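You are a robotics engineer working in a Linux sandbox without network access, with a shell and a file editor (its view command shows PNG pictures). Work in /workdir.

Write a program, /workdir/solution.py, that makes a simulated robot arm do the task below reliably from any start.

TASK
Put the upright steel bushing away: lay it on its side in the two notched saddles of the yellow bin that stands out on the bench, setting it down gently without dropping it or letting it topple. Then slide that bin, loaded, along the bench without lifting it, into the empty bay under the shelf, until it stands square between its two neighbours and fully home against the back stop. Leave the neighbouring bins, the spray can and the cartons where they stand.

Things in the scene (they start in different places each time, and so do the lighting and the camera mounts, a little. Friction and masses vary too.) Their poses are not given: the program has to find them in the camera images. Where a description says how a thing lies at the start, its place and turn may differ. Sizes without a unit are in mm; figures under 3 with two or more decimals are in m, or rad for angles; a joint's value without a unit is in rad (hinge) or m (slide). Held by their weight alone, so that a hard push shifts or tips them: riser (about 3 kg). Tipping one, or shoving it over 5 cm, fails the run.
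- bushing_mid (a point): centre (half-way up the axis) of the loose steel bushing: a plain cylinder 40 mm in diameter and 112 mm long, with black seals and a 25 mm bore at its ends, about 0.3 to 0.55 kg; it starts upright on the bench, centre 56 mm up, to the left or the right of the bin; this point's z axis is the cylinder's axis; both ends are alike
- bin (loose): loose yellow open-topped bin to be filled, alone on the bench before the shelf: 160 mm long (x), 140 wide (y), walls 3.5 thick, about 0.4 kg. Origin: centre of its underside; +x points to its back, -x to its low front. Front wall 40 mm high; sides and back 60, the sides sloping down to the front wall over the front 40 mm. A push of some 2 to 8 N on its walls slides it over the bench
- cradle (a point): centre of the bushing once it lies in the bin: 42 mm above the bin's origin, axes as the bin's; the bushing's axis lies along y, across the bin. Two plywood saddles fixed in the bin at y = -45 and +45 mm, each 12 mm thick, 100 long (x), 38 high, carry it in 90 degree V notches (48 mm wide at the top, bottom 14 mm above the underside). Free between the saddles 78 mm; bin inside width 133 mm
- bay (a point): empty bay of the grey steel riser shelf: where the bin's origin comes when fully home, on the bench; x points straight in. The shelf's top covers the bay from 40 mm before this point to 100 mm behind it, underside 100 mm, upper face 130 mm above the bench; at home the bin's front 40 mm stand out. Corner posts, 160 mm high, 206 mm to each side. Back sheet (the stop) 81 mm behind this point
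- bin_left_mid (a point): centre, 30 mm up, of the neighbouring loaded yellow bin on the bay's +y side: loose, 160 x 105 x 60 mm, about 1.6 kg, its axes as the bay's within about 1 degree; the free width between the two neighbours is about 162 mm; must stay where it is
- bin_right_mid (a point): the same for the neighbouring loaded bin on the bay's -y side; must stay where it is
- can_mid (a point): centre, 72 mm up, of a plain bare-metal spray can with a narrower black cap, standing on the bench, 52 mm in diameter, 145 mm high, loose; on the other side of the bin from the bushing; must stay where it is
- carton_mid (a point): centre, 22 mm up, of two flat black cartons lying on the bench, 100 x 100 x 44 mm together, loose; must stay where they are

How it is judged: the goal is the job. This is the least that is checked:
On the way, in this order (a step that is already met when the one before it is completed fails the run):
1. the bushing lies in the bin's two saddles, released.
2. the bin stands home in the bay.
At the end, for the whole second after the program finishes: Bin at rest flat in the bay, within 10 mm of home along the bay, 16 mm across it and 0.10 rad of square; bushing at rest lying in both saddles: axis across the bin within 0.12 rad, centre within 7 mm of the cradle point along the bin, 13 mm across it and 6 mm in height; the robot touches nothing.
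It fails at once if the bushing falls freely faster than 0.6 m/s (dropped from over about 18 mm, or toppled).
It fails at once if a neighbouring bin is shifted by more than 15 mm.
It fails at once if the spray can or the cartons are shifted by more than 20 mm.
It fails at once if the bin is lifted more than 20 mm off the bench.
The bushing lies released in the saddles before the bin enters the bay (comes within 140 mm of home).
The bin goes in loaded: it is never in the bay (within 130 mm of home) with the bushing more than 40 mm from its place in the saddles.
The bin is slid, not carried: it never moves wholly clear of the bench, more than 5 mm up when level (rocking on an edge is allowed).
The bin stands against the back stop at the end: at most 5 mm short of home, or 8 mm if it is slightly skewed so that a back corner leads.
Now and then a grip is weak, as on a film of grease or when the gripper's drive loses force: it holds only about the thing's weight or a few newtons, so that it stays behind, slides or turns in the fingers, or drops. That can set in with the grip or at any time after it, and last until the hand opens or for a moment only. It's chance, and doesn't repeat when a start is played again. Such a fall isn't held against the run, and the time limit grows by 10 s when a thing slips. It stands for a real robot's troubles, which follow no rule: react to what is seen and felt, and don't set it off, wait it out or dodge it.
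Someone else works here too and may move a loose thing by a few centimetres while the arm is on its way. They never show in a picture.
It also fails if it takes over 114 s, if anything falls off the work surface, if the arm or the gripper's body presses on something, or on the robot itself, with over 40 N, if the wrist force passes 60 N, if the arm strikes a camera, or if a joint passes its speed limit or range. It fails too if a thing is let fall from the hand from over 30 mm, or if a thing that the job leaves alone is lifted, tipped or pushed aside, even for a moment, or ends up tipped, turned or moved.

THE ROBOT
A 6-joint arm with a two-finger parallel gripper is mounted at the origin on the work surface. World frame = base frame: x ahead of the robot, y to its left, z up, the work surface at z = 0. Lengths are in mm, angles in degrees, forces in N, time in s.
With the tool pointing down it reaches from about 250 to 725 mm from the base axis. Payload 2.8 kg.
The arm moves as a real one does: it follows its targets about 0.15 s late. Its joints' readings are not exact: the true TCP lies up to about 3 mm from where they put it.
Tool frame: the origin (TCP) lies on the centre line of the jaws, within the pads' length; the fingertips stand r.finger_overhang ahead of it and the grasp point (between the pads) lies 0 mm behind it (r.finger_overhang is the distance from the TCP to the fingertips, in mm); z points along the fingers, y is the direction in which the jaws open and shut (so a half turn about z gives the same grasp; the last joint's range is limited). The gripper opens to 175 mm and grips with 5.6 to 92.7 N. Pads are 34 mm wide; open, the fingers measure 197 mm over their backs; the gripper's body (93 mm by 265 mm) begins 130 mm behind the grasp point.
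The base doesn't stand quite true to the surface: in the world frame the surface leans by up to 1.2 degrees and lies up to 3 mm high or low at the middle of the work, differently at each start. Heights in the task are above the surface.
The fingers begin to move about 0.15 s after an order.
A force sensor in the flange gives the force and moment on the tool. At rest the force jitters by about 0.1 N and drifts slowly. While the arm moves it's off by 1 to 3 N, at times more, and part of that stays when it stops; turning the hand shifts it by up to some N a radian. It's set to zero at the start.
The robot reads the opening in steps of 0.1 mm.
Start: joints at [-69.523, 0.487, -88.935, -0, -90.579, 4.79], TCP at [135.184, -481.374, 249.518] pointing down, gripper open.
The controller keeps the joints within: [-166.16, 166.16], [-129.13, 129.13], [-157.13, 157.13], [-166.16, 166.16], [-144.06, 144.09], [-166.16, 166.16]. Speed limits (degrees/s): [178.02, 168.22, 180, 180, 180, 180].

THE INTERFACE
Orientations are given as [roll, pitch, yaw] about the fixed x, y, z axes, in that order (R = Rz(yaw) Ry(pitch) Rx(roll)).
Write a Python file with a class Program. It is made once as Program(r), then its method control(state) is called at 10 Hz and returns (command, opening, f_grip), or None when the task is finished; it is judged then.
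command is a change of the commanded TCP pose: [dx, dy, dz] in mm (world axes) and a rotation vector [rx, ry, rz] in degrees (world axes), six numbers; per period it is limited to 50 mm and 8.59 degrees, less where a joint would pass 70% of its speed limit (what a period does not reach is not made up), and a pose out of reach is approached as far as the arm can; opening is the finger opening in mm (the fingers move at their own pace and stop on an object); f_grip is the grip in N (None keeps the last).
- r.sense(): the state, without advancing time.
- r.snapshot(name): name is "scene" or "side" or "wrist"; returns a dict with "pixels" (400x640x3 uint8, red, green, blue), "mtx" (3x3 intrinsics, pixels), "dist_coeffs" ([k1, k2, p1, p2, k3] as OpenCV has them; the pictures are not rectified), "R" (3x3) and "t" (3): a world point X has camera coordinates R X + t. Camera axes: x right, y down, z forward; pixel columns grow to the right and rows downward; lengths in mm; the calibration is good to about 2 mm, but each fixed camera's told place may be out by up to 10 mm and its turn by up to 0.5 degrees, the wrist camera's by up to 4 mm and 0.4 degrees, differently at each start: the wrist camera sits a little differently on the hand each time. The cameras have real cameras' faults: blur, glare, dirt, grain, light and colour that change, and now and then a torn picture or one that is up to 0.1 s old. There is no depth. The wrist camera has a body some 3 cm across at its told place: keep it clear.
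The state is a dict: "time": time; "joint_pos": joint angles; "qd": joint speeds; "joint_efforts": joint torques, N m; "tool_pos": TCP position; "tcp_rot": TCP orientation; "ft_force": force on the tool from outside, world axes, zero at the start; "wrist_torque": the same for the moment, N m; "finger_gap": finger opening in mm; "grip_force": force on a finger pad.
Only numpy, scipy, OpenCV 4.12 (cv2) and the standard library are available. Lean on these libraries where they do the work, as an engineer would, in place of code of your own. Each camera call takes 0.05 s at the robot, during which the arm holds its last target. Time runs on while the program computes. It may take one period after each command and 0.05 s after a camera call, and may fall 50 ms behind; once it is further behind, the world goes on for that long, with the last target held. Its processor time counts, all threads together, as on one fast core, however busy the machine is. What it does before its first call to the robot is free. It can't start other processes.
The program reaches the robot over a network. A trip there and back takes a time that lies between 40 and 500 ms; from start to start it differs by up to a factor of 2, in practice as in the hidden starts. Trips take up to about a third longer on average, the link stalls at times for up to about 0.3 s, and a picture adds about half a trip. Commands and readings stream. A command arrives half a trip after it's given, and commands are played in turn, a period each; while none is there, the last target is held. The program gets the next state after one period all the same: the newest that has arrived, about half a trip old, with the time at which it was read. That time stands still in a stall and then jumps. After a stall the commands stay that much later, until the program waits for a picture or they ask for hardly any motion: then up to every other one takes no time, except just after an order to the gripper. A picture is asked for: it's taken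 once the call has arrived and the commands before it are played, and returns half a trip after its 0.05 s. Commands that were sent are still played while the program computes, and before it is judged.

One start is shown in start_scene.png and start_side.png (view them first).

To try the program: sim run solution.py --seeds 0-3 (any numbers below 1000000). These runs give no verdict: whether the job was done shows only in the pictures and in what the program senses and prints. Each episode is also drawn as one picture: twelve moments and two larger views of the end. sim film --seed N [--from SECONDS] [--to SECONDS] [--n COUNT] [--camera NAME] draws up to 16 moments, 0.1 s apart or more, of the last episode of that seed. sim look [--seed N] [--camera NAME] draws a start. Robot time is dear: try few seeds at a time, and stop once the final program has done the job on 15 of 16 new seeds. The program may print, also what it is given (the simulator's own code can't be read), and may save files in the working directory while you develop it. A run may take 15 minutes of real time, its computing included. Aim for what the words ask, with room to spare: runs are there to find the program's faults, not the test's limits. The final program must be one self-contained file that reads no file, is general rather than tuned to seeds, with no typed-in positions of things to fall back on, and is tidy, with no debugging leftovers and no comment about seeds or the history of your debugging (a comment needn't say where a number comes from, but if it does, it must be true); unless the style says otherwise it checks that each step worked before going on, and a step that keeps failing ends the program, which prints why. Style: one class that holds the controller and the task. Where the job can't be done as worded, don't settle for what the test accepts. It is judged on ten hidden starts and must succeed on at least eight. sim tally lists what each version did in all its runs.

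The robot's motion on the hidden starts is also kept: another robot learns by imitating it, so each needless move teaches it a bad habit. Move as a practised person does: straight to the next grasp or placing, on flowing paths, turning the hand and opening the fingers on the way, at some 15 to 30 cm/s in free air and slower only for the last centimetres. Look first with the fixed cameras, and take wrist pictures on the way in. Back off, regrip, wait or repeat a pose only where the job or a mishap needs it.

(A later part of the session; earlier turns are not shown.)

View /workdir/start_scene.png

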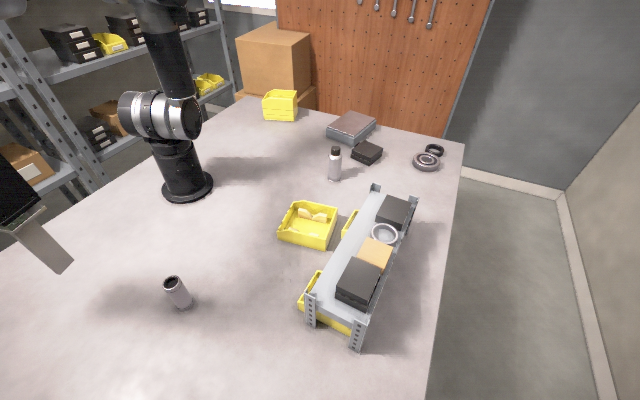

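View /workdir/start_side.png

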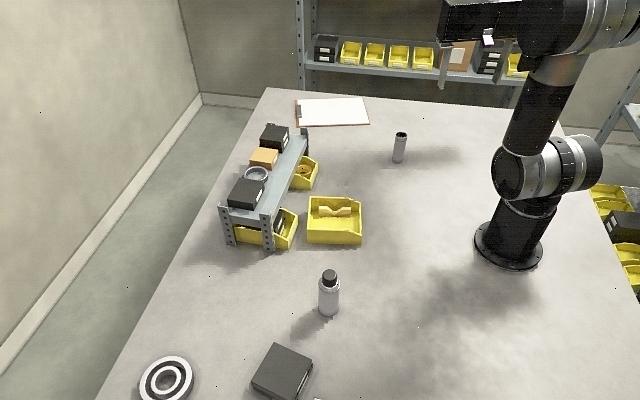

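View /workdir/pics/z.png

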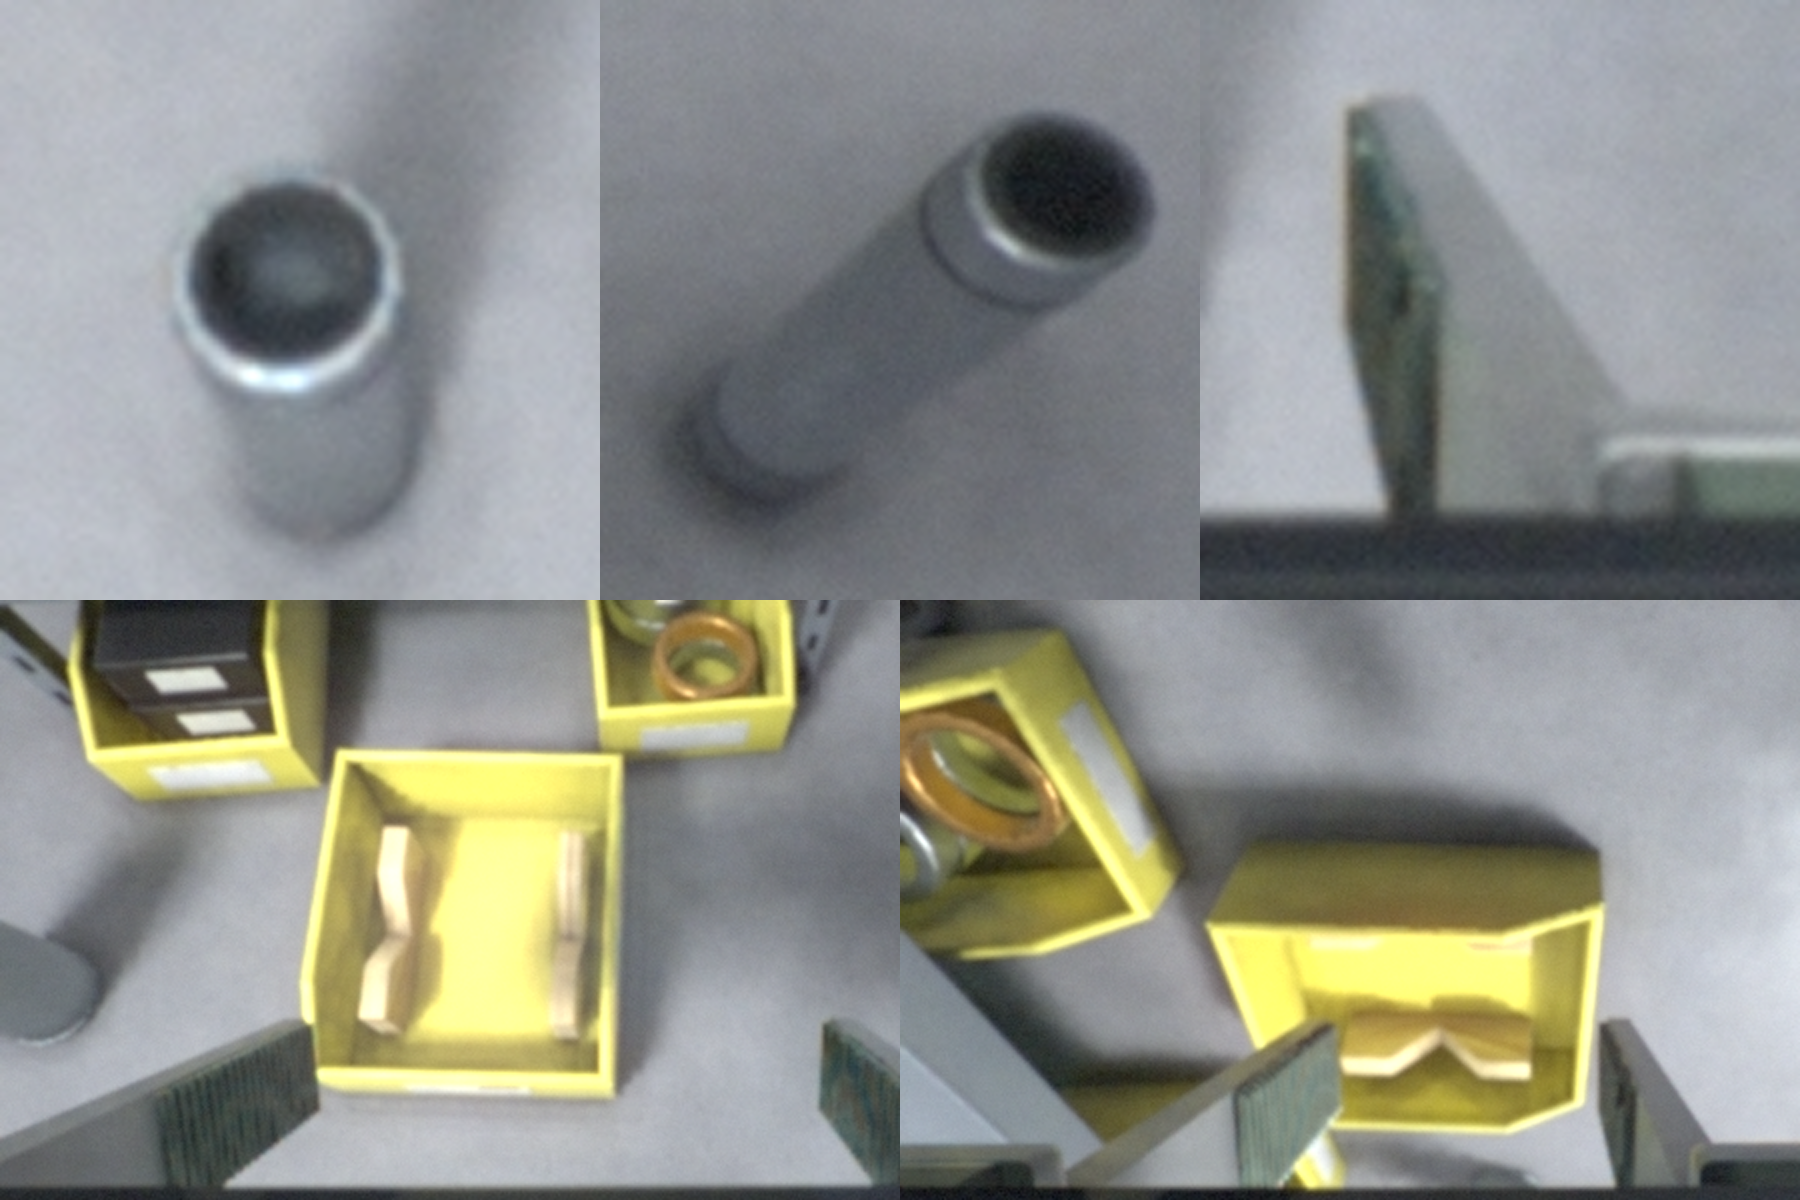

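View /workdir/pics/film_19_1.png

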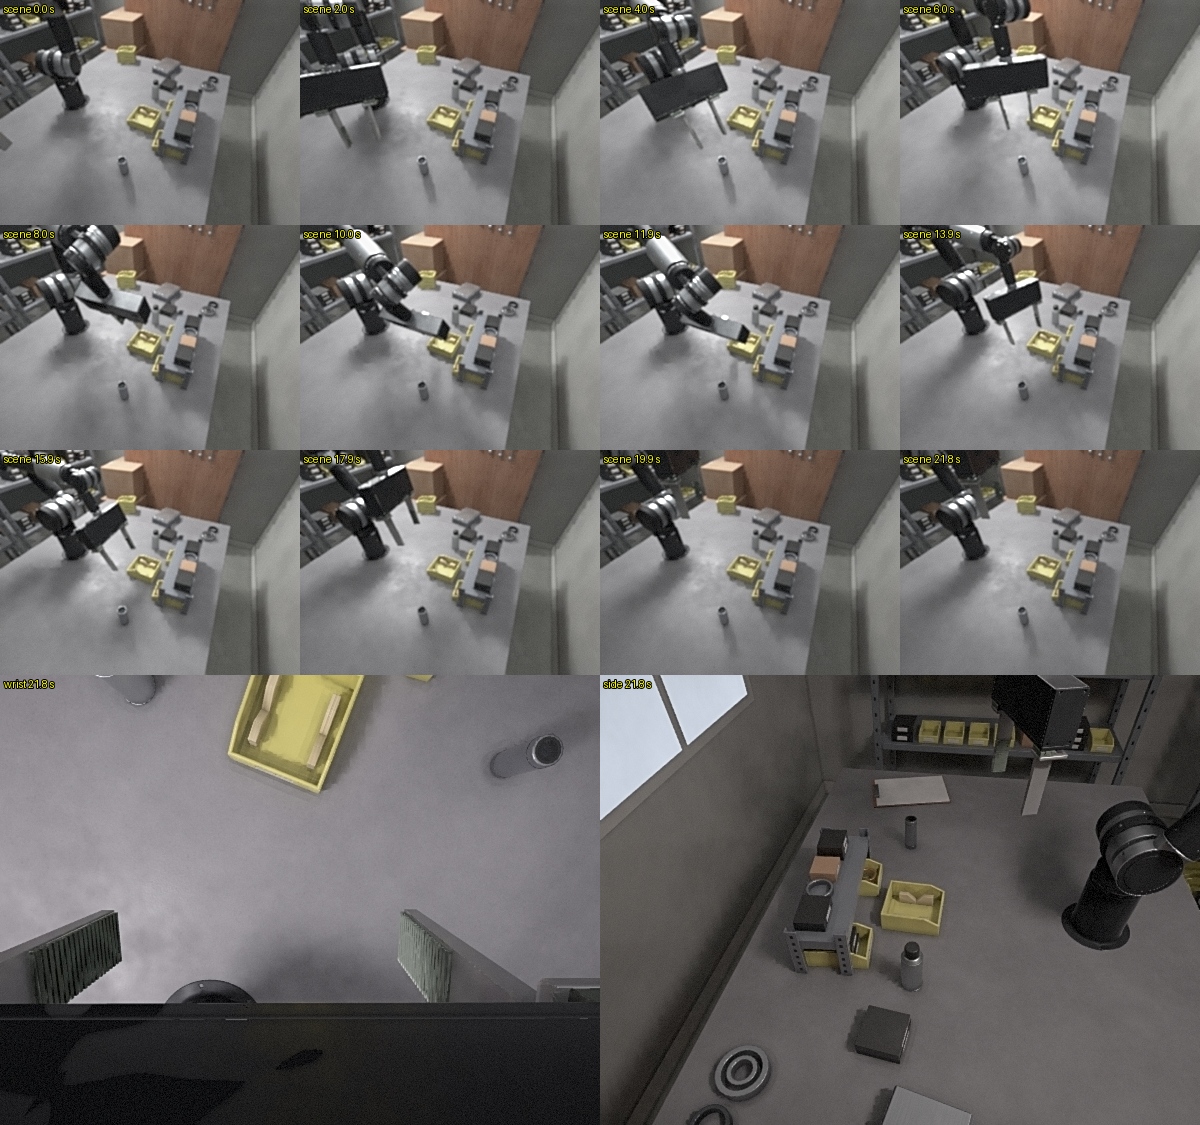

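```bash
cd /workdir; cat > t2.py <<'E'
import pickle,cv2,numpy as np
from scipy.spatial.transform import Rotation as Rot
o=[]
for i in range(12):
  d=pickle.load(open(f'd/s{i}.pkl','rb'));w=d['wrist'];s=d['state']
  R=Rot.from_euler('xyz',s['tcp_rot'],degrees=True).as_matrix()
  print(np.round(R.T@(-w['R'].T@w['t']-s['tool_pos']),1))
  im=cv2.undistort(w['pixels'],w['mtx'],np.array(w['dist_coeffs']))[:,:,::-1].astype(float); im=np.clip(im*150/np.median(im[:200]),0,255).astype('uint8')
  im=cv2.resize(im,None,fx=1.5,fy=1.5)
  def P(p): c=w['mtx']@(w['R']@(R@p+s['tool_pos'])+w['t']);return tuple(int(v) for v in (c[:2]/c[2]+.5)*1.5)
  for g in(1,-1):
    for a,b in(((17,87.5,11),(-17,87.5,11)),((17,87.5,11),(17,98.5,11)),((17,98.5,11),(17,98.5,-100)),((-17,87.5,11),(-17,87.5,-100)),((46.5,0,-130),(46.5,130,-130))):
      cv2.line(im,P(np.array(a)*[1,g,1]),P(np.array(b)*[1,g,1]),(0,0,255),1)
  o.append(im[270:500])
cv2.imwrite('pics/z.png',np.vstack([np.hstack(o[j*2:j*2+2]) for j in range(6)]))
E
python3 t2.py
```

View /workdir/pics/z.png

```text
[  67.    22.5 -230.3]
[  67.    22.5 -230.3]
[  67.    22.5 -230.3]
[  67.    22.5 -230.3]
[  67.    22.5 -230.3]
[  67.    22.5 -230.3]
[  67.    22.5 -230.3]
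[  67.    22.5 -230.3]
[  67.    22.5 -230.3]
[  67.    22.5 -230.3]
[  67.    22.5 -230.3]
[  67.    22.5 -230.3]
```

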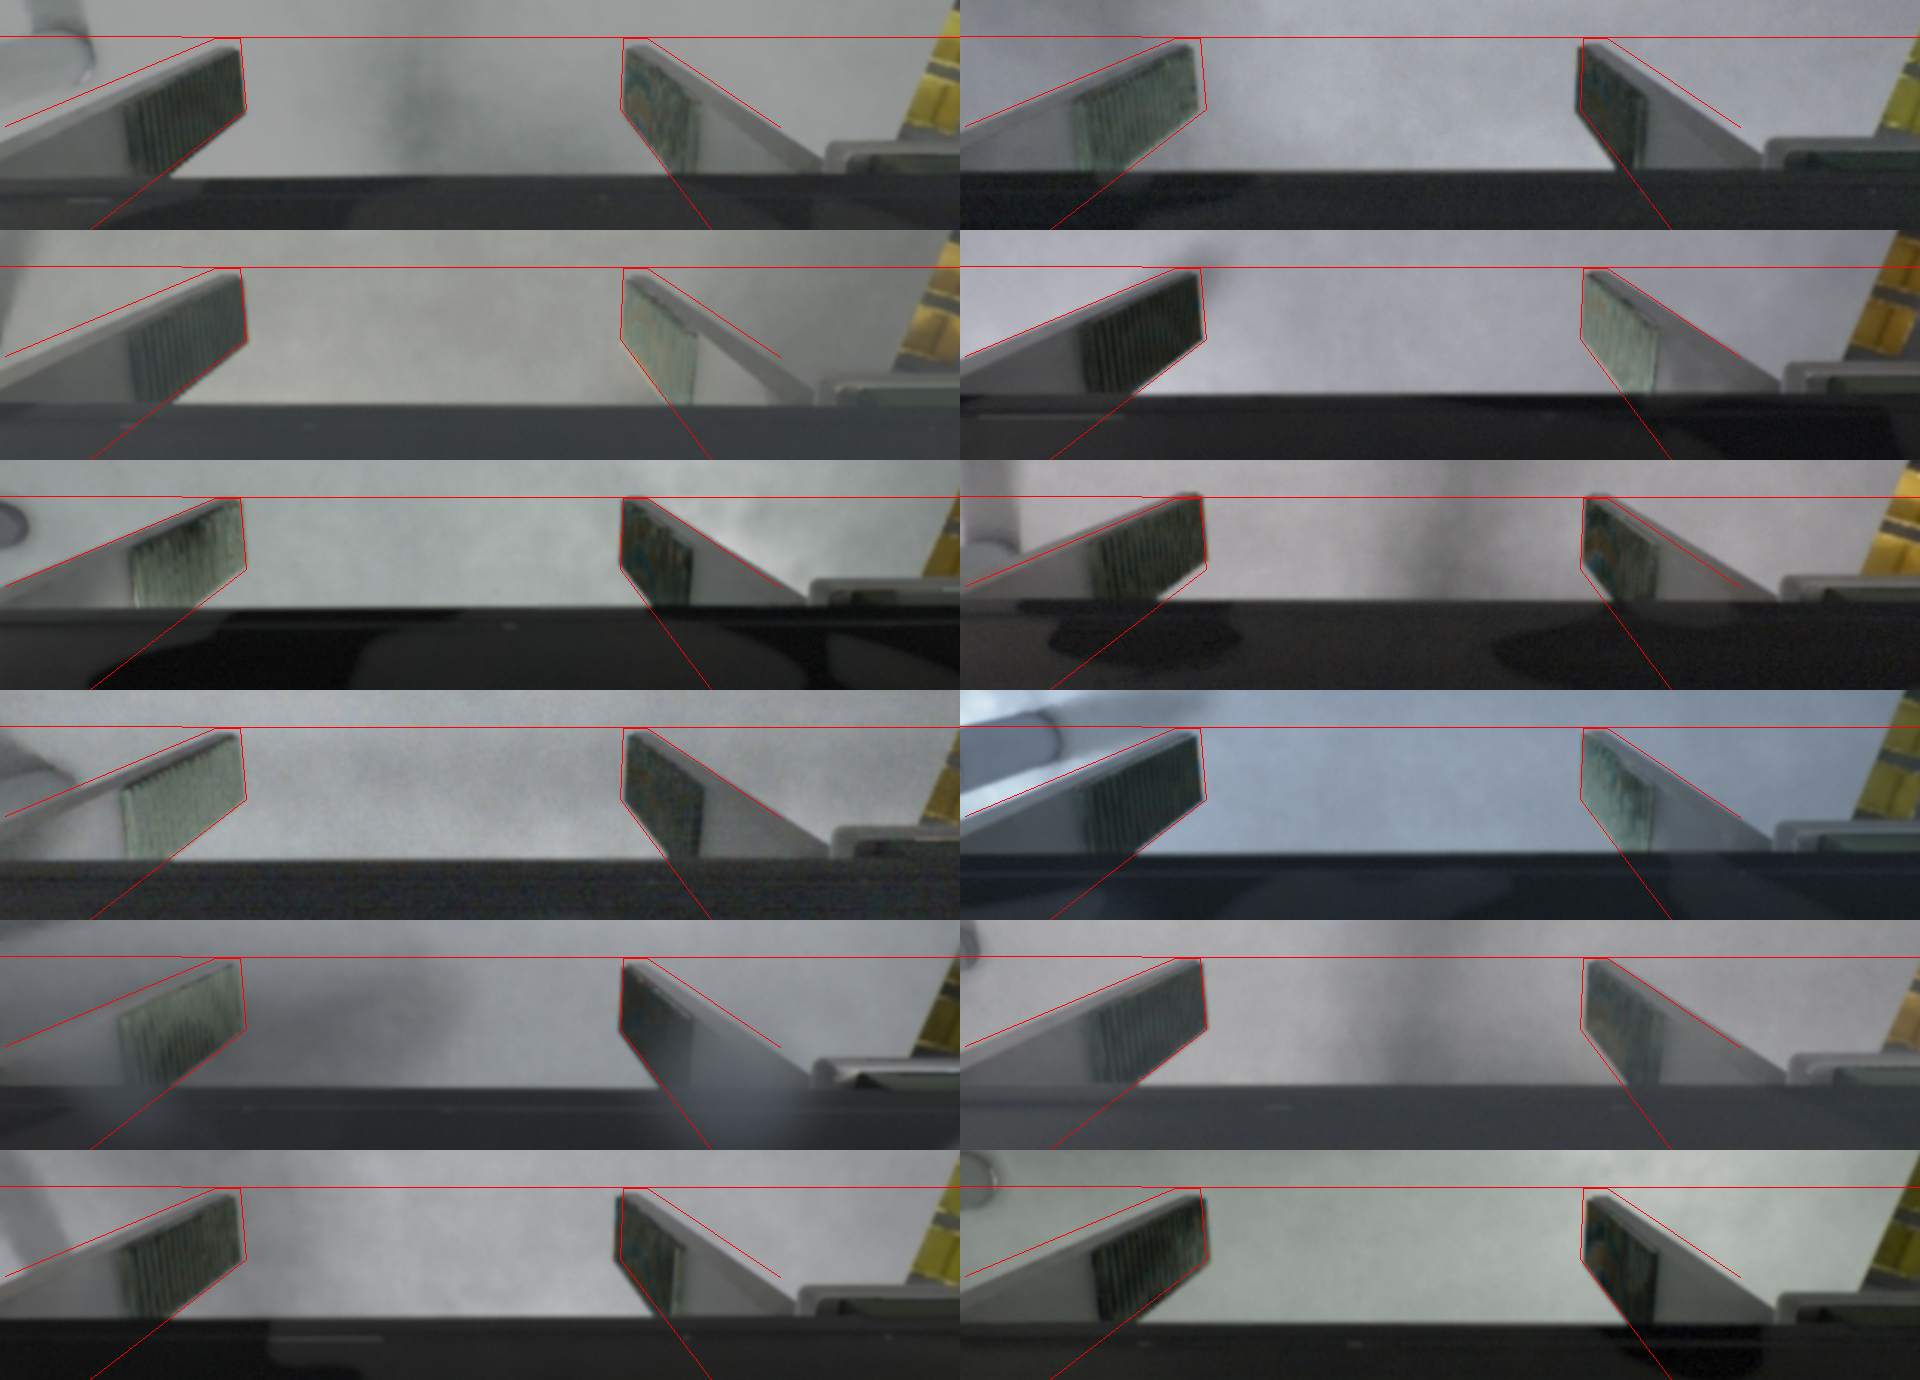

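```bash
cd /workdir; cat > head.py <<'E'
"""Lay the steel bushing in the yellow bin's saddles, then slide the bin home into its bay.

Seeing: the outlines of the known shapes are fitted to image edges. One Kalman filter holds
the poses of the things together with the errors of the cameras, the bench and the arm.
Moving: the hand takes the bushing at a slant and swings through a quarter turn to lay it
down. It then holds the bin by its side walls to line it up and start it into the bay, and,
as the fingers do not fit between the neighbours, pushes it the last stretch by its front.

Units are mm, degrees, N and s. A pose is (x, y, z, yaw, pitch, roll). Hand poses are planned
in the bench's frame; a negative pitch swings the fingertips out towards the hand's yaw.
"""
from itertools import product
from types import SimpleNamespace

import cv2
import numpy as np
from scipy.spatial.transform import Rotation

PERIOD = 0.1
FIXED_CAMERAS = ("scene", "side")

# Things. Boxes are (lower corner, upper corner) in the thing's own frame.
BUSHING_RADIUS, BUSHING_HALF, SEAL_RADIUS = 20.0, 56.0, 16.5
CRADLE_HEIGHT = 42.0
BIN_HALF_LENGTH = 80.0
BIN_PROFILE = ((-80, 0), (80, 0), (80, 60), (-40, 60), (-80, 40))
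BIN_HALF_WIDTH = {"bin": 70.0, "left": 52.5, "right": 52.5}
NEIGHBOUR_OFFSET = 81.0 + 52.5
BOXES = {
    "bin": [((-80, -70, 0), (80, 70, 60))],
    "left": [((-80, -52.5, 0), (80, 52.5, 60))],
    "right": [((-80, -52.5, 0), (80, 52.5, 60))],
    "bay": [((-40, -206, 100), (100, 206, 130)), ((0, -195, 130), (100, 195, 190)),
            ((-43, 180, 0), (-12, 209, 160)), ((-43, -209, 0), (-12, -180, 160)),
            ((72, 180, 0), (103, 209, 160)), ((72, -209, 0), (103, -180, 160))],
    "can": [((-24, -24, 0), (24, 24, 145))],
    "bushing": [((-56, -18, -18), (56, 18, 18))],
}

# The filter's entries: parent frame and the standard deviations of a first guess.
ENTRIES = {
    "arm": (None, (1, 1, 1, 0.05, 0.05, 0.05)),
    "scene": ("arm", (5, 5, 5, 0.25, 0.25, 0.25)),
    "side": ("arm", (5, 5, 5, 0.25, 0.25, 0.25)),
    "wrist": ("hand", (1.8, 1.8, 1.8, 0.2, 0.2, 0.2)),
    "bench": ("arm", (0, 0, 2.5, 0, 0.6, 0.6)),
    "bin": ("bench", (15, 15, 0, 6, 0, 0)),
    "bay": ("bench", (15, 15, 0, 5, 0, 0)),
    "left": ("bay", (3, 1, 0, 0.6, 0, 0)),
    "right": ("bay", (3, 1, 0, 0.6, 0, 0)),
    "can": ("bench", (10, 10, 0, 0, 0, 0)),
    "bushing": ("bench", (10, 10, 0, 0, 0, 0)),
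}
SLOT = {name: slice(6 * i, 6 * i + 6) for i, name in enumerate(ENTRIES)}
WORK_MIDDLE = 500.0     # the bench's frame has its origin this far ahead of the base
WRIST_ROWS = 280        # below this row the wrist picture shows the gripper's body

# Kinds of edge: yellow inside, dark inside, any step in brightness.
YELLOW, DARK, STEP = range(3)


def matrix(pose):
    """4x4 transform(s) of pose(s)."""
    pose = np.asarray(pose, float)
    out = np.zeros(pose.shape[:-1] + (4, 4))
    out[..., :3, :3] = Rotation.from_euler("ZYX", pose[..., 3:], degrees=True).as_matrix()
    out[..., :3, 3] = pose[..., :3]
    out[..., 3, 3] = 1
    return out


def apply(transform, points):
    return points @ np.swapaxes(transform[..., :3, :3], -1, -2) + transform[..., None, :3, 3]


def unit(vectors):
    return vectors / np.maximum(np.linalg.norm(vectors, axis=-1, keepdims=True), 1e-9)


def grid(*axes):
    return np.stack(np.meshgrid(*axes, indexing="ij"), -1).reshape(-1, len(axes)).astype(float)


def span(half, step):
    return np.arange(-(half // step), half // step + 1) * float(step)


E
cat > see.py <<'E'
    # ---------------------------------------------------------------- estimate

    def guess(self, name, pose, spread=None, parent=None):
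        """Forget what was known of an entry and start it anew."""
        slot = SLOT[name]
        self.parent[name] = parent or ENTRIES[name][0]
        self.mean[slot] = pose
        self.cov[slot, :] = self.cov[:, slot] = 0
        self.loosen(name, ENTRIES[name][1] if spread is None else spread)

    def loosen(self, name, spread):
        self.cov[SLOT[name], SLOT[name]] += np.diag(np.square(spread))

    def pose(self, name):
        """An entry's pose in its parent's frame."""
        return self.mean[SLOT[name]].copy()

    def chain(self, name):
        return [name] + self.chain(self.parent[name]) if name in ENTRIES else []

    def frame(self, name, view=None, mean=None):
        """An entry's frame in the coordinates that the arm reads and is commanded in."""
        if name is None:
            return np.eye(4)
        if name == "hand":
            return view.hand if view else self.command
        own = matrix((self.mean if mean is None else mean)[..., SLOT[name]])
        if view and name == view.name:
            return view.mount @ own if name == "wrist" else self.frame("arm", view, mean) @ view.mount @ own
        return self.frame(self.parent[name], view, mean) @ own

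    def relative(self, name, base, view=None, mean=None):
        return np.linalg.inv(self.frame(base, view, mean)) @ self.frame(name, view, mean)

    # ---------------------------------------------------------------- pictures

    def picture(self, name):
        """Take a picture; keep it rectified, as slopes of yellowness and of brightness."""
        shot = self.r.snapshot(name)
        self.state = self.r.sense()
        mtx = np.asarray(shot["mtx"], float)
        image = cv2.undistort(shot["pixels"], mtx, np.asarray(shot["dist_coeffs"], float))
        image = cv2.medianBlur(image, 3) if name == "side" else image
        image = image[:WRIST_ROWS] if name == "wrist" else image
        middle = image if name == "wrist" else image[120:360, 160:460]
        image = image / np.median(middle[::4, ::4].reshape(-1, 3), 0).clip(1).astype(np.float32)
        red, green, blue = cv2.split(image)
        grey = (red + green + blue) / 3
        level = cv2.blur(grey, (31, 31)) + 0.1
        to_camera = np.eye(4)
        to_camera[:3, :3], to_camera[:3, 3] = shot["R"], shot["t"]
        view = SimpleNamespace(name=name, mtx=mtx, mount=np.linalg.inv(to_camera), hand=self.hand(),
                               gap=self.state["finger_gap"], slopes={},
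                               layers=((np.minimum(red, green) - blue) / level, grey / level))
        if name == "wrist":
            self.loosen("arm", (0.7, 0.7, 0.7, 0.03, 0.03, 0.03))
            if self.wrist_mount is None:
                self.wrist_mount = np.linalg.inv(view.hand) @ view.mount
            view.hand = view.mount @ np.linalg.inv(self.wrist_mount)
        return view

    @staticmethod
    def project(view, points):
        pixels = points @ view.mtx.T
        return pixels[..., :2] / np.maximum(pixels[..., 2:], 1e-3)

    @staticmethod
    def edge_strength(view, pixels, normals, kinds, blur):
        """How much the picture looks like an edge of each kind at pixels[..., sample, :]."""
        if blur not in view.slopes:
            smooth = [cv2.GaussianBlur(layer, (0, 0), blur) for layer in view.layers]
            view.slopes[blur] = cv2.merge([cv2.Sobel(layer, cv2.CV_32F, dx, 1 - dx, scale=blur / 3)
                                           for layer in smooth for dx in (1, 0)])
        slopes = cv2.remap(view.slopes[blur], pixels.astype(np.float32), None, cv2.INTER_LINEAR)
        nx, ny = normals.T.astype(np.float32)
        sx = np.where(kinds == YELLOW, -slopes[..., 0], slopes[..., 2])
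        sy = np.where(kinds == YELLOW, -slopes[..., 1], slopes[..., 3])
        across, along = sx * nx + sy * ny, sy * nx - sx * ny
        return np.where(kinds == STEP, np.abs(across), across), np.abs(along)

    # ---------------------------------------------------------------- outlines
    # An outline is a list of (points, tangents, a point inside, kind) seen from `eye`.

    @staticmethod
    def bin_outline(eye, half_width):
        profile = np.array(BIN_PROFILE, float)
        corners = np.insert(profile, 1, 0, axis=1)
        runs = np.roll(corners, -1, 0) - corners
        facing = np.sum(np.cross((0, 1, 0), runs) * (eye - corners), 1) > 0
        side = np.array([0, half_width, 0])
        lines = []
        for i, (corner, run) in enumerate(zip(corners, runs)):
            if facing[i] != facing[i - 1] and tuple(profile[i]) != BIN_PROFILE[3]:
                lines.append((corner - side, 2 * side))
            lines += [(corner + sign * side, run) for sign in (1, -1)
                      if facing[i] != (sign * eye[1] > half_width)]
        outline = []
        for start, run in lines:
            count = int(np.linalg.norm(run) / 9)
            outline.append((start + np.outer((np.arange(count) + 1) / (count + 1), run), run, (0, 0, 30), YELLOW))
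        return outline

    @staticmethod
    def flanks(eye, axis, radius, start, end, kind=STEP):
        """The two sides of a cylinder about `axis`."""
        off = eye - (eye @ axis) * axis
        cosine = radius / max(np.linalg.norm(off), 2 * radius)
        centres = np.outer(np.arange(start + 4, end - 2, 7), axis)
        return [(centres + radius * (cosine * unit(off) + sine * np.cross(axis, unit(off))), axis, centres, kind)
                for sine in np.sqrt(1 - cosine ** 2) * np.array([1, -1])]

    @staticmethod
    def arc(eye, axis, radius, level, angles, kind):
        """Part of a circle about `axis`; angle 0 is nearest to the eye."""
        near = unit(eye - (eye @ axis) * axis)
        angles = np.radians(angles)
        spokes = np.outer(np.cos(angles), near) + np.outer(np.sin(angles), np.cross(axis, near))
        return [(level * axis + radius * spokes, np.cross(axis, spokes), level * axis, kind)]

    def outline(self, name, eye):
        if name in BIN_HALF_WIDTH:
            return self.bin_outline(eye, BIN_HALF_WIDTH[name])
        if name == "bay":
            return [(grid([-40], span(170, 12), [130]), (0, 1, 0), (0, 0, 130), STEP)]
        if name == "can":
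            up = np.array([0, 0, 1.0])
            return (self.flanks(eye, up, 26, 0, 108) + self.arc(eye, up, 26, 0, span(60, 20), STEP)
                    + self.flanks(eye, up, 17, 122, 148, DARK) + self.arc(eye, up, 17, 120, span(60, 15), DARK)
                    + self.arc(eye, up, 17, 145, 180 + span(75, 15), DARK))
        axis = np.array([np.copysign(1, eye[0]), 0, 0])
        outline = (self.flanks(eye, axis, BUSHING_RADIUS, -BUSHING_HALF, BUSHING_HALF)
                   + self.arc(eye, axis, BUSHING_RADIUS, -BUSHING_HALF, span(60, 24), STEP))
        if unit(eye - BUSHING_HALF * axis) @ axis > 0.25:
            return outline + self.arc(eye, axis, SEAL_RADIUS, BUSHING_HALF, np.arange(0, 360, 15), DARK)
        return outline + self.arc(eye, axis, BUSHING_RADIUS, BUSHING_HALF, span(60, 24), STEP)

    def hand_boxes(self, gap):
        """Fingers, their carriers, body, camera and wrist, in the tool frame."""
        tip, half = self.r.finger_overhang, gap / 2
        return [((-17, half, -130), (17, half + 11, tip)), ((-17, -half - 11, -130), (17, -half, tip)),
                ((-25, -half - 50, -130), (25, half + 50, -112)), ((-68, -133, -215), (40, 133, -130)),
                ((40, 0, -250), (88, 45, -210)), ((-50, -50, -400), (50, 50, -215))]

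    def hidden(self, name, view, eye, points):
        """Which points (in the arm's coordinates) something else covers or blends into."""
        hidden = np.zeros(len(points), bool)
        others = {other: BOXES[other] for other in self.known if other != name}
        others["hand"] = self.hand_boxes(view.gap)[:2 if view.name == "wrist" else None]
        if name == "bushing" and "bin" in others:
            others["bin"] = BIN_WALLS
        for other, boxes in others.items():
            inverse = np.linalg.inv(self.frame(other, view))
            origin = apply(inverse, eye[None])
            rays = apply(inverse, points) - origin
            bounds = np.array(boxes, float) + np.array([[-3], [3]])
            cuts = (bounds[:, :, None] - origin) / np.where(rays == 0, 1e-9, rays)
            enter, leave = cuts.min(1).max(-1), cuts.max(1).min(-1)
            reach = np.inf if name in BIN_HALF_WIDTH and other in BIN_HALF_WIDTH else 1
            hidden |= ((enter < leave) & (enter < reach) & (leave > 0)).any(0)
        return hidden

    def samples(self, name, view):
        """The thing's visible outline: points in its frame, pixels, outward normals, kinds."""
        to_camera = self.relative(name, view.name, view)
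        parts = self.outline(name, np.linalg.inv(to_camera)[:3, 3])
        points, tangents, inside = (np.vstack([np.broadcast_to(part[i], part[0].shape) for part in parts])
                                    for i in range(3))
        kinds = np.concatenate([np.full(len(part[0]), part[3]) for part in parts])
        pixels, ahead, inside = (self.project(view, apply(to_camera, p))
                                 for p in (points, points + unit(tangents), inside))
        normals = unit((ahead - pixels) @ np.array([[0, 1.0], [-1, 0]]))
        normals *= np.sign(np.sum(normals * (pixels - inside), 1, keepdims=True))
        keep = np.all((pixels > 5) & (pixels < np.array(view.layers[0].shape[::-1]) - 5), 1)
        keep &= ~self.hidden(name, view, self.frame(view.name, view)[:3, 3], apply(self.frame(name, view), points))
        return points[keep], pixels[keep], normals[keep], kinds[keep]

    # ---------------------------------------------------------------- finding and fitting

    def match(self, name, views, shifts=np.zeros((1, 3)), blur=1.2, parts=None):
        """How well (up to 1) the outline meets edges, for each shift in the parent's frame."""
        total, count = np.zeros(len(shifts)), 0
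        for view, part in product(views, parts or [name]):
            points, _, normals, kinds = self.samples(part, view)
            if len(points):
                moved = shifts @ self.relative(self.parent[name], view.name, view)[:3, :3].T
                points = apply(self.relative(part, view.name, view), points) + moved[:, None]
                across, along = self.edge_strength(view, self.project(view, points), normals, kinds, blur)
                full = np.choose(kinds, (0.2, 0.2, 0.08)).astype(np.float32)
                total += np.tanh((across - along) / full).sum(1)
                count += len(points)
        return total / max(count, 25 * len(views))

    def search(self, name, views, poses, shifts, blur, parts=None):
        """Move the entry to the best of `poses` plus `shifts`; return its match."""
        best, found = -np.inf, None
        for pose in poses:
            self.mean[SLOT[name]] = pose
            scores = self.match(name, views, shifts, blur, parts)
            if scores.max() > best:
                best, found = scores.max(), pose + np.r_[shifts[scores.argmax()], 0, 0, 0]
        self.mean[SLOT[name]] = found
        return best

    def edge_offsets(self, name, view, reach):
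        """Look along each outline normal for the edge; return offsets (px), Jacobian, weights."""
        points, pixels, normals, kinds = self.samples(name, view)
        jacobian = np.zeros((len(points), len(self.mean)))
        if not len(points):
            return np.zeros(0), jacobian, np.zeros(0)
        steps = span(reach + 1, 0.25)
        across, along = self.edge_strength(view, pixels + steps[:, None, None] * normals, normals, kinds, 1.2)
        peak = np.argmax(across * np.exp(-0.5 * (steps[:, None] / (1.5 * reach)) ** 2), 0)
        strength = (across - along)[peak, np.arange(len(peak))]
        weights = np.clip(strength / 0.15, 0, 1) ** 2 * (np.abs(steps[peak]) <= reach)
        weights *= np.choose(kinds, (1, 1, 0.3))
        columns = np.concatenate([np.r_[SLOT[entry]] for entry in {*self.chain(name), *self.chain(view.name)}])
        nudged = self.mean + 0.01 * np.eye(len(self.mean))[columns]
        moved = self.project(view, apply(self.relative(name, view.name, view, nudged), points))
        jacobian[:, columns] = np.sum((moved - pixels) * normals, -1).T / 0.01
        return steps[peak], jacobian, weights

    def fit(self, names, views, reaches=(6, 4, 2.5)):
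        """Iterated Kalman update from the edges of the named things."""
        prior, identity = self.mean.copy(), np.eye(len(self.mean))
        for reach in reaches:
            found = [self.edge_offsets(name, view, reach) for name, view in product(names, views)]
            offsets, jacobian, weights = (np.concatenate(column) for column in zip(*found))
            offsets = offsets + jacobian @ (self.mean - prior)
            change = self.mean - prior
            for _ in range(4):
                robust = weights / (1 + ((offsets - jacobian @ change) / (0.4 * reach)) ** 2) / EDGE_SIGMA ** 2
                cov = np.linalg.solve(identity + self.cov @ (jacobian.T * robust) @ jacobian, self.cov)
                change = cov @ (jacobian.T @ (robust * offsets))
            self.mean = prior + change
        self.cov = (cov + cov.T) / 2

    def survey(self):
        """Find everything with the fixed cameras; say whether all of it was seen."""
        self.known = []
        for name in ENTRIES:
            self.guess(name, np.zeros(6))
        self.guess("bench", (WORK_MIDDLE, 0, 0, 0, 0, 0))
        self.guess("left", (0, NEIGHBOUR_OFFSET, 0, 0, 0, 0))
        self.guess("right", (0, -NEIGHBOUR_OFFSET, 0, 0, 0, 0))
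        views = self.first_views = [self.picture(name) for name in FIXED_CAMERAS]

        # The loose bin is the largest patch, within reach, that both cameras see yellow.
        xs, ys = span(250, 5), span(450, 5)
        yellow = []
        for view in views:
            pixels = self.project(view, apply(self.relative("bench", view.name, view), grid(xs, ys, [30])))
            pixels = pixels.reshape(len(xs), len(ys), 2).astype(np.float32)
            yellow.append(cv2.remap(cv2.blur(view.layers[0], (3, 3)), pixels, None, cv2.INTER_LINEAR).clip(0, 0.3))
        patch = cv2.GaussianBlur(np.minimum(*yellow), (0, 0), 8)
        x, y = grid(xs, ys)[patch.argmax()]
        self.search("bin", views, grid([x], [y], [0], span(48, 6), [0], [0]), grid(span(36, 4), span(36, 4), [0]), 2.5)
        self.fit(["bin"], views)
        self.known.append("bin")

        # The shelf stands behind the bin, with a yellow neighbour on each side of its bay.
        behind = apply(matrix(self.pose("bin")), np.array([[230.0, 0, 0]]))[0]
        self.known += ["bay", "left", "right"]
        turns = grid([0], [0], [0], span(36, 4), [0], [0]) + np.r_[behind, self.pose("bin")[3], 0, 0]
        self.search("bay", views, turns, grid(span(72, 6), span(150, 6), [0]), 2.5, ["left", "right"])
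        self.search("bay", views, self.pose("bay") + grid([0], [0], [0], span(4, 2), [0], [0]),
                    grid(span(12, 3), span(12, 3), [0]), 2.5, ["left", "right"])
        self.fit(["left", "right"], views, (4, 3, 2.5))

        # The bushing stands on one side of the bin and the can on the other.
        x, y = self.pose("bin")[:2]
        tile, trials = grid(span(60, 4), span(60, 4), [0]), []
        for side in (1, -1):
            trial = {}
            for name, sign, height, pitch in (("bushing", side, BUSHING_HALF, -90), ("can", -side, 0, 0)):
                tiles = grid(x + span(120, 120), y + sign * np.array([160, 280, 400]), [height], [0], [pitch], [0])
                trial[name] = self.search(name, views, tiles, tile, 1.2), self.pose(name)
            trials.append(trial)
        self.trials = trials
        for name, (_, pose) in max(trials, key=lambda t: t["bushing"][0] + t["can"][0]).items():
            self.guess(name, pose)
        self.known += ["bushing", "can"]
        self.fit(["bushing", "can"], views, (2.5, 2))
        return all(self.match(name, views)[0] > 0.2 for name in ("bin", "left", "right", "bushing"))
E
cat > off.py <<'E'
import pickle,sys,time
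src=open('head.py').read()+'''
EDGE_SIGMA=2.0
BIN_WALLS=[((-80,-70,0),(-76,70,40)),((76,-70,0),(80,70,60)),((-80,-70,0),(80,-66,60)),((-80,66,0),(80,70,60))]
class Program:
    def __init__(self,r):
        self.r=r;self.state=r.sense();self.mean=np.zeros(6*len(ENTRIES));self.cov=np.zeros((len(self.mean),)*2);self.parent={};self.wrist_mount=None;self.command=self.hand()
    def hand(self): return matrix(np.r_[self.state["tool_pos"],self.state["tcp_rot"][::-1]])
'''+open('see.py').read()
exec(src)
np.set_printoptions(precision=1,suppress=True,linewidth=200)
class R:
    finger_overhang=11
    def __init__(s,d): s.d=d
    def sense(s): return s.d['state']
    def snapshot(s,n): return s.d[n]
def draw(p,v,shot,f=2):
    im=cv2.undistort(shot['pixels'],shot['mtx'],np.array(shot['dist_coeffs']))[:,:,::-1].astype(float); im=np.clip(im*140/np.median(im[100:280]),0,255).astype('uint8')
    im=cv2.resize(im,None,fx=f,fy=f,interpolation=cv2.INTER_CUBIC)
    for n in p.known:
        _,px,_,k=p.samples(n,v)
        for a,kk in zip(px,k): cv2.circle(im,tuple(int(c*16) for c in (a+.5)*f-.5),16,[(255,0,0),(0,255,0),(0,0,255)][kk],-1,cv2.LINE_AA,4)
    return im
if __name__=='__main__':
  o=[]
  for i in range(16):
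    d=pickle.load(open(f'd/s{i}.pkl','rb'));p=Program(R(d));t=time.process_time();ok=p.survey();t=time.process_time()-t
    b=p.relative('bin','bay')
    print(i,ok,'%.2f'%t,'bin',p.pose('bin')[[0,1,3]],'bay',p.pose('bay')[[0,1,3]],'rel',b[:2,3],'%.0f'%(p.pose('bin')[3]-p.pose('bay')[3]),'bu',p.pose('bushing')[:2],'can',p.pose('can')[:2],'bench',p.pose('bench')[[2,4,5]],' '.join('%.2f'%p.match(n,p.first_views)[0] for n in p.known),'|',' '.join('%.2f'%t[n][0] for t in p.trials for n in t))
    o.append(np.hstack([draw(p,p.first_views[0],d['scene'])[240:720,340:900],draw(p,p.first_views[1],d['side'])[200:680,340:800]]))
  for k in range(2): cv2.imwrite(f'pics/z{k}.png',np.vstack([np.hstack(o[8*k+j*2:8*k+j*2+2]) for j in range(4)]))
E
OMP_NUM_THREADS=1 python3 off.py
```

View /workdir/pics/z0.png

```text
0 True 0.63 bin [ 12.1 -54.7  -9.4] bay [228.9  67.4  -5.5] rel [-204.1 -142.2] -4 bu [ 55.7 304.3] can [ -42.6 -345.2] bench [-0.1  0.1  0.8] 2.27 0.78 0.60 0.66 1.37 1.86 | 0.03 0.04 0.03 0.03
1 True 0.64 bin [10.  34.3 -0.7] bay [196.   63.2   5.3] rel [-187.8  -11.6] -6 bu [  66.  -284.4] can [-16.4 267.3] bench [-0.6  0.3 -0.1] 2.47 0.65 0.83 0.92 2.17 1.95 | 0.02 0.02 0.05 0.05
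2 True 0.68 bin [14.4 28.   4.1] bay [222.4  77.7  -4.4] rel [-203.6  -65.5] 9 bu [  47.5 -252.6] can [ 10.7 354. ] bench [-0.7 -0.4  0.8] 2.64 1.01 0.60 0.65 2.14 1.78 | 0.02 0.02 0.05 0.05
3 True 0.67 bin [ 9.9 13.2 13.1] bay [199.3 -34.8   1.2] rel [-188.3   52.1] 12 bu [-116.3  338.6] can [ -88.  -256.1] bench [-1.1 -1.   0.2] 2.56 1.06 0.68 0.74 2.12 1.95 | 0.06 0.05 0.02 0.02
4 True 0.65 bin [ 6.3 38.  -3.2] bay [238.5  45.7  -4.5] rel [-231.   -25.8] 1 bu [   9.1 -318.7] can [-12.2 324.9] bench [-0.   0.1  0.1] 2.50 0.59 0.64 0.70 2.17 1.72 | 0.02 0.03 0.06 0.05
5 True 0.70 bin [ 9.8 57.8 10.5] bay [217.  -81.2  -2.2] rel [-212.4  131. ] 13 bu [-51.4 221.4] can [  -8.9 -276.9] bench [-1.3 -0.1  1. ] 2.33 0.80 0.67 0.79 2.22 2.16 | 0.05 0.05 0.03 0.03
6 False 0.70 bin [ 4.1 63.9  8.4] bay [226.4 135.3  -0.2] rel [-222.1  -72.1] 9 bu [-76.4 291. ] can [ -32.5 -290.2] bench [0.  0.1 0.5] 2.63 0.12 -0.03 0.63 2.11 2.06 | 0.05 0.05 0.02 0.03
7 True 0.66 bin [ 7.3 -2.5  1.6] bay [222.2 -12.4  -3.1] rel [-215.1   -1.7] 5 bu [ 63.4 245.7] can [ -38.2 -346.5] bench [ 0.  -0.4  0.8] 2.59 1.03 0.64 0.77 1.86 1.82 | 0.05 0.05 0.02 0.03
8 True 0.61 bin [ 10.4 -43.3  -2. ] bay [223.2 104.4   2.9] rel [-219.9 -136.8] -5 bu [ -26.4 -423.1] can [-43.1 314.8] bench [-1.  -0.1 -0.3] 2.37 0.82 0.73 0.86 2.07 1.30 | 0.02 0.02 0.05 0.03
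9 True 0.65 bin [ 0.9 48.6  8.3] bay [200.9  23.9   3. ] rel [-198.5   35.2] 5 bu [  22.6 -341.8] can [-32.7 317.3] bench [-1.2  0.3  0.1] 2.40 0.81 0.77 0.85 2.21 1.82 | 0.03 0.02 0.06 0.05
10 True 0.68 bin [12.6 40.2 12.6] bay [206.9 -20.6  -4. ] rel [-198.    47.2] 17 bu [-113.9  236.8] can [ -53.  -248.2] bench [-0.3  0.4  0.8] 2.60 0.71 0.65 0.74 1.97 1.91 | 0.05 0.05 0.02 0.03
11 True 0.70 bin [ 14.  -30.3   8.7] bay [225.3  -2.6  -4.8] rel [-208.3  -45.2] 13 bu [-27. 207.] can [  24.9 -354.3] bench [-1.2 -0.4 -0.1] 2.48 0.75 0.66 0.79 1.91 1.98 | 0.05 0.05 0.02 0.01
12 True 0.74 bin [  7.9 -27.7  -1. ] bay [230.2  52.5  -3.4] rel [-217.1  -93.3] 2 bu [-99.  237.2] can [ -44.2 -228.7] bench [-1.  -0.5 -0.4] 2.44 0.85 0.67 0.83 2.12 1.92 | 0.05 0.05 0.02 0.02
13 True 0.76 bin [ 0.2 -5.8 -2. ] bay [195.9 -57.6  -2.4] rel [-197.7   43.5] 0 bu [ -42.1 -383.6] can [-29.8 238.5] bench [-0.4 -0.   0.2] 2.48 0.91 0.65 0.65 2.19 2.10 | 0.03 0.02 0.06 0.06
14 True 0.63 bin [14.1 34.   0.8] bay [ 225.3 -120.9    4.1] rel [-199.6  169.6] -3 bu [  33.3 -161.6] can [-85.8 333.6] bench [ 0.1 -0.5 -0.3] 2.55 1.15 0.69 0.70 2.22 2.10 | 0.02 0.03 0.06 0.05
15 True 0.68 bin [ 9.1 57.  11.7] bay [197.6  32.4  -5.3] rel [-190.1    7.1] 17 bu [-99.8 248.2] can [ -55.8 -302.8] bench [-1.6 -0.3  0.9] 2.46 0.85 0.62 0.38 2.04 2.19 | 0.05 0.05 0.04 0.03
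```

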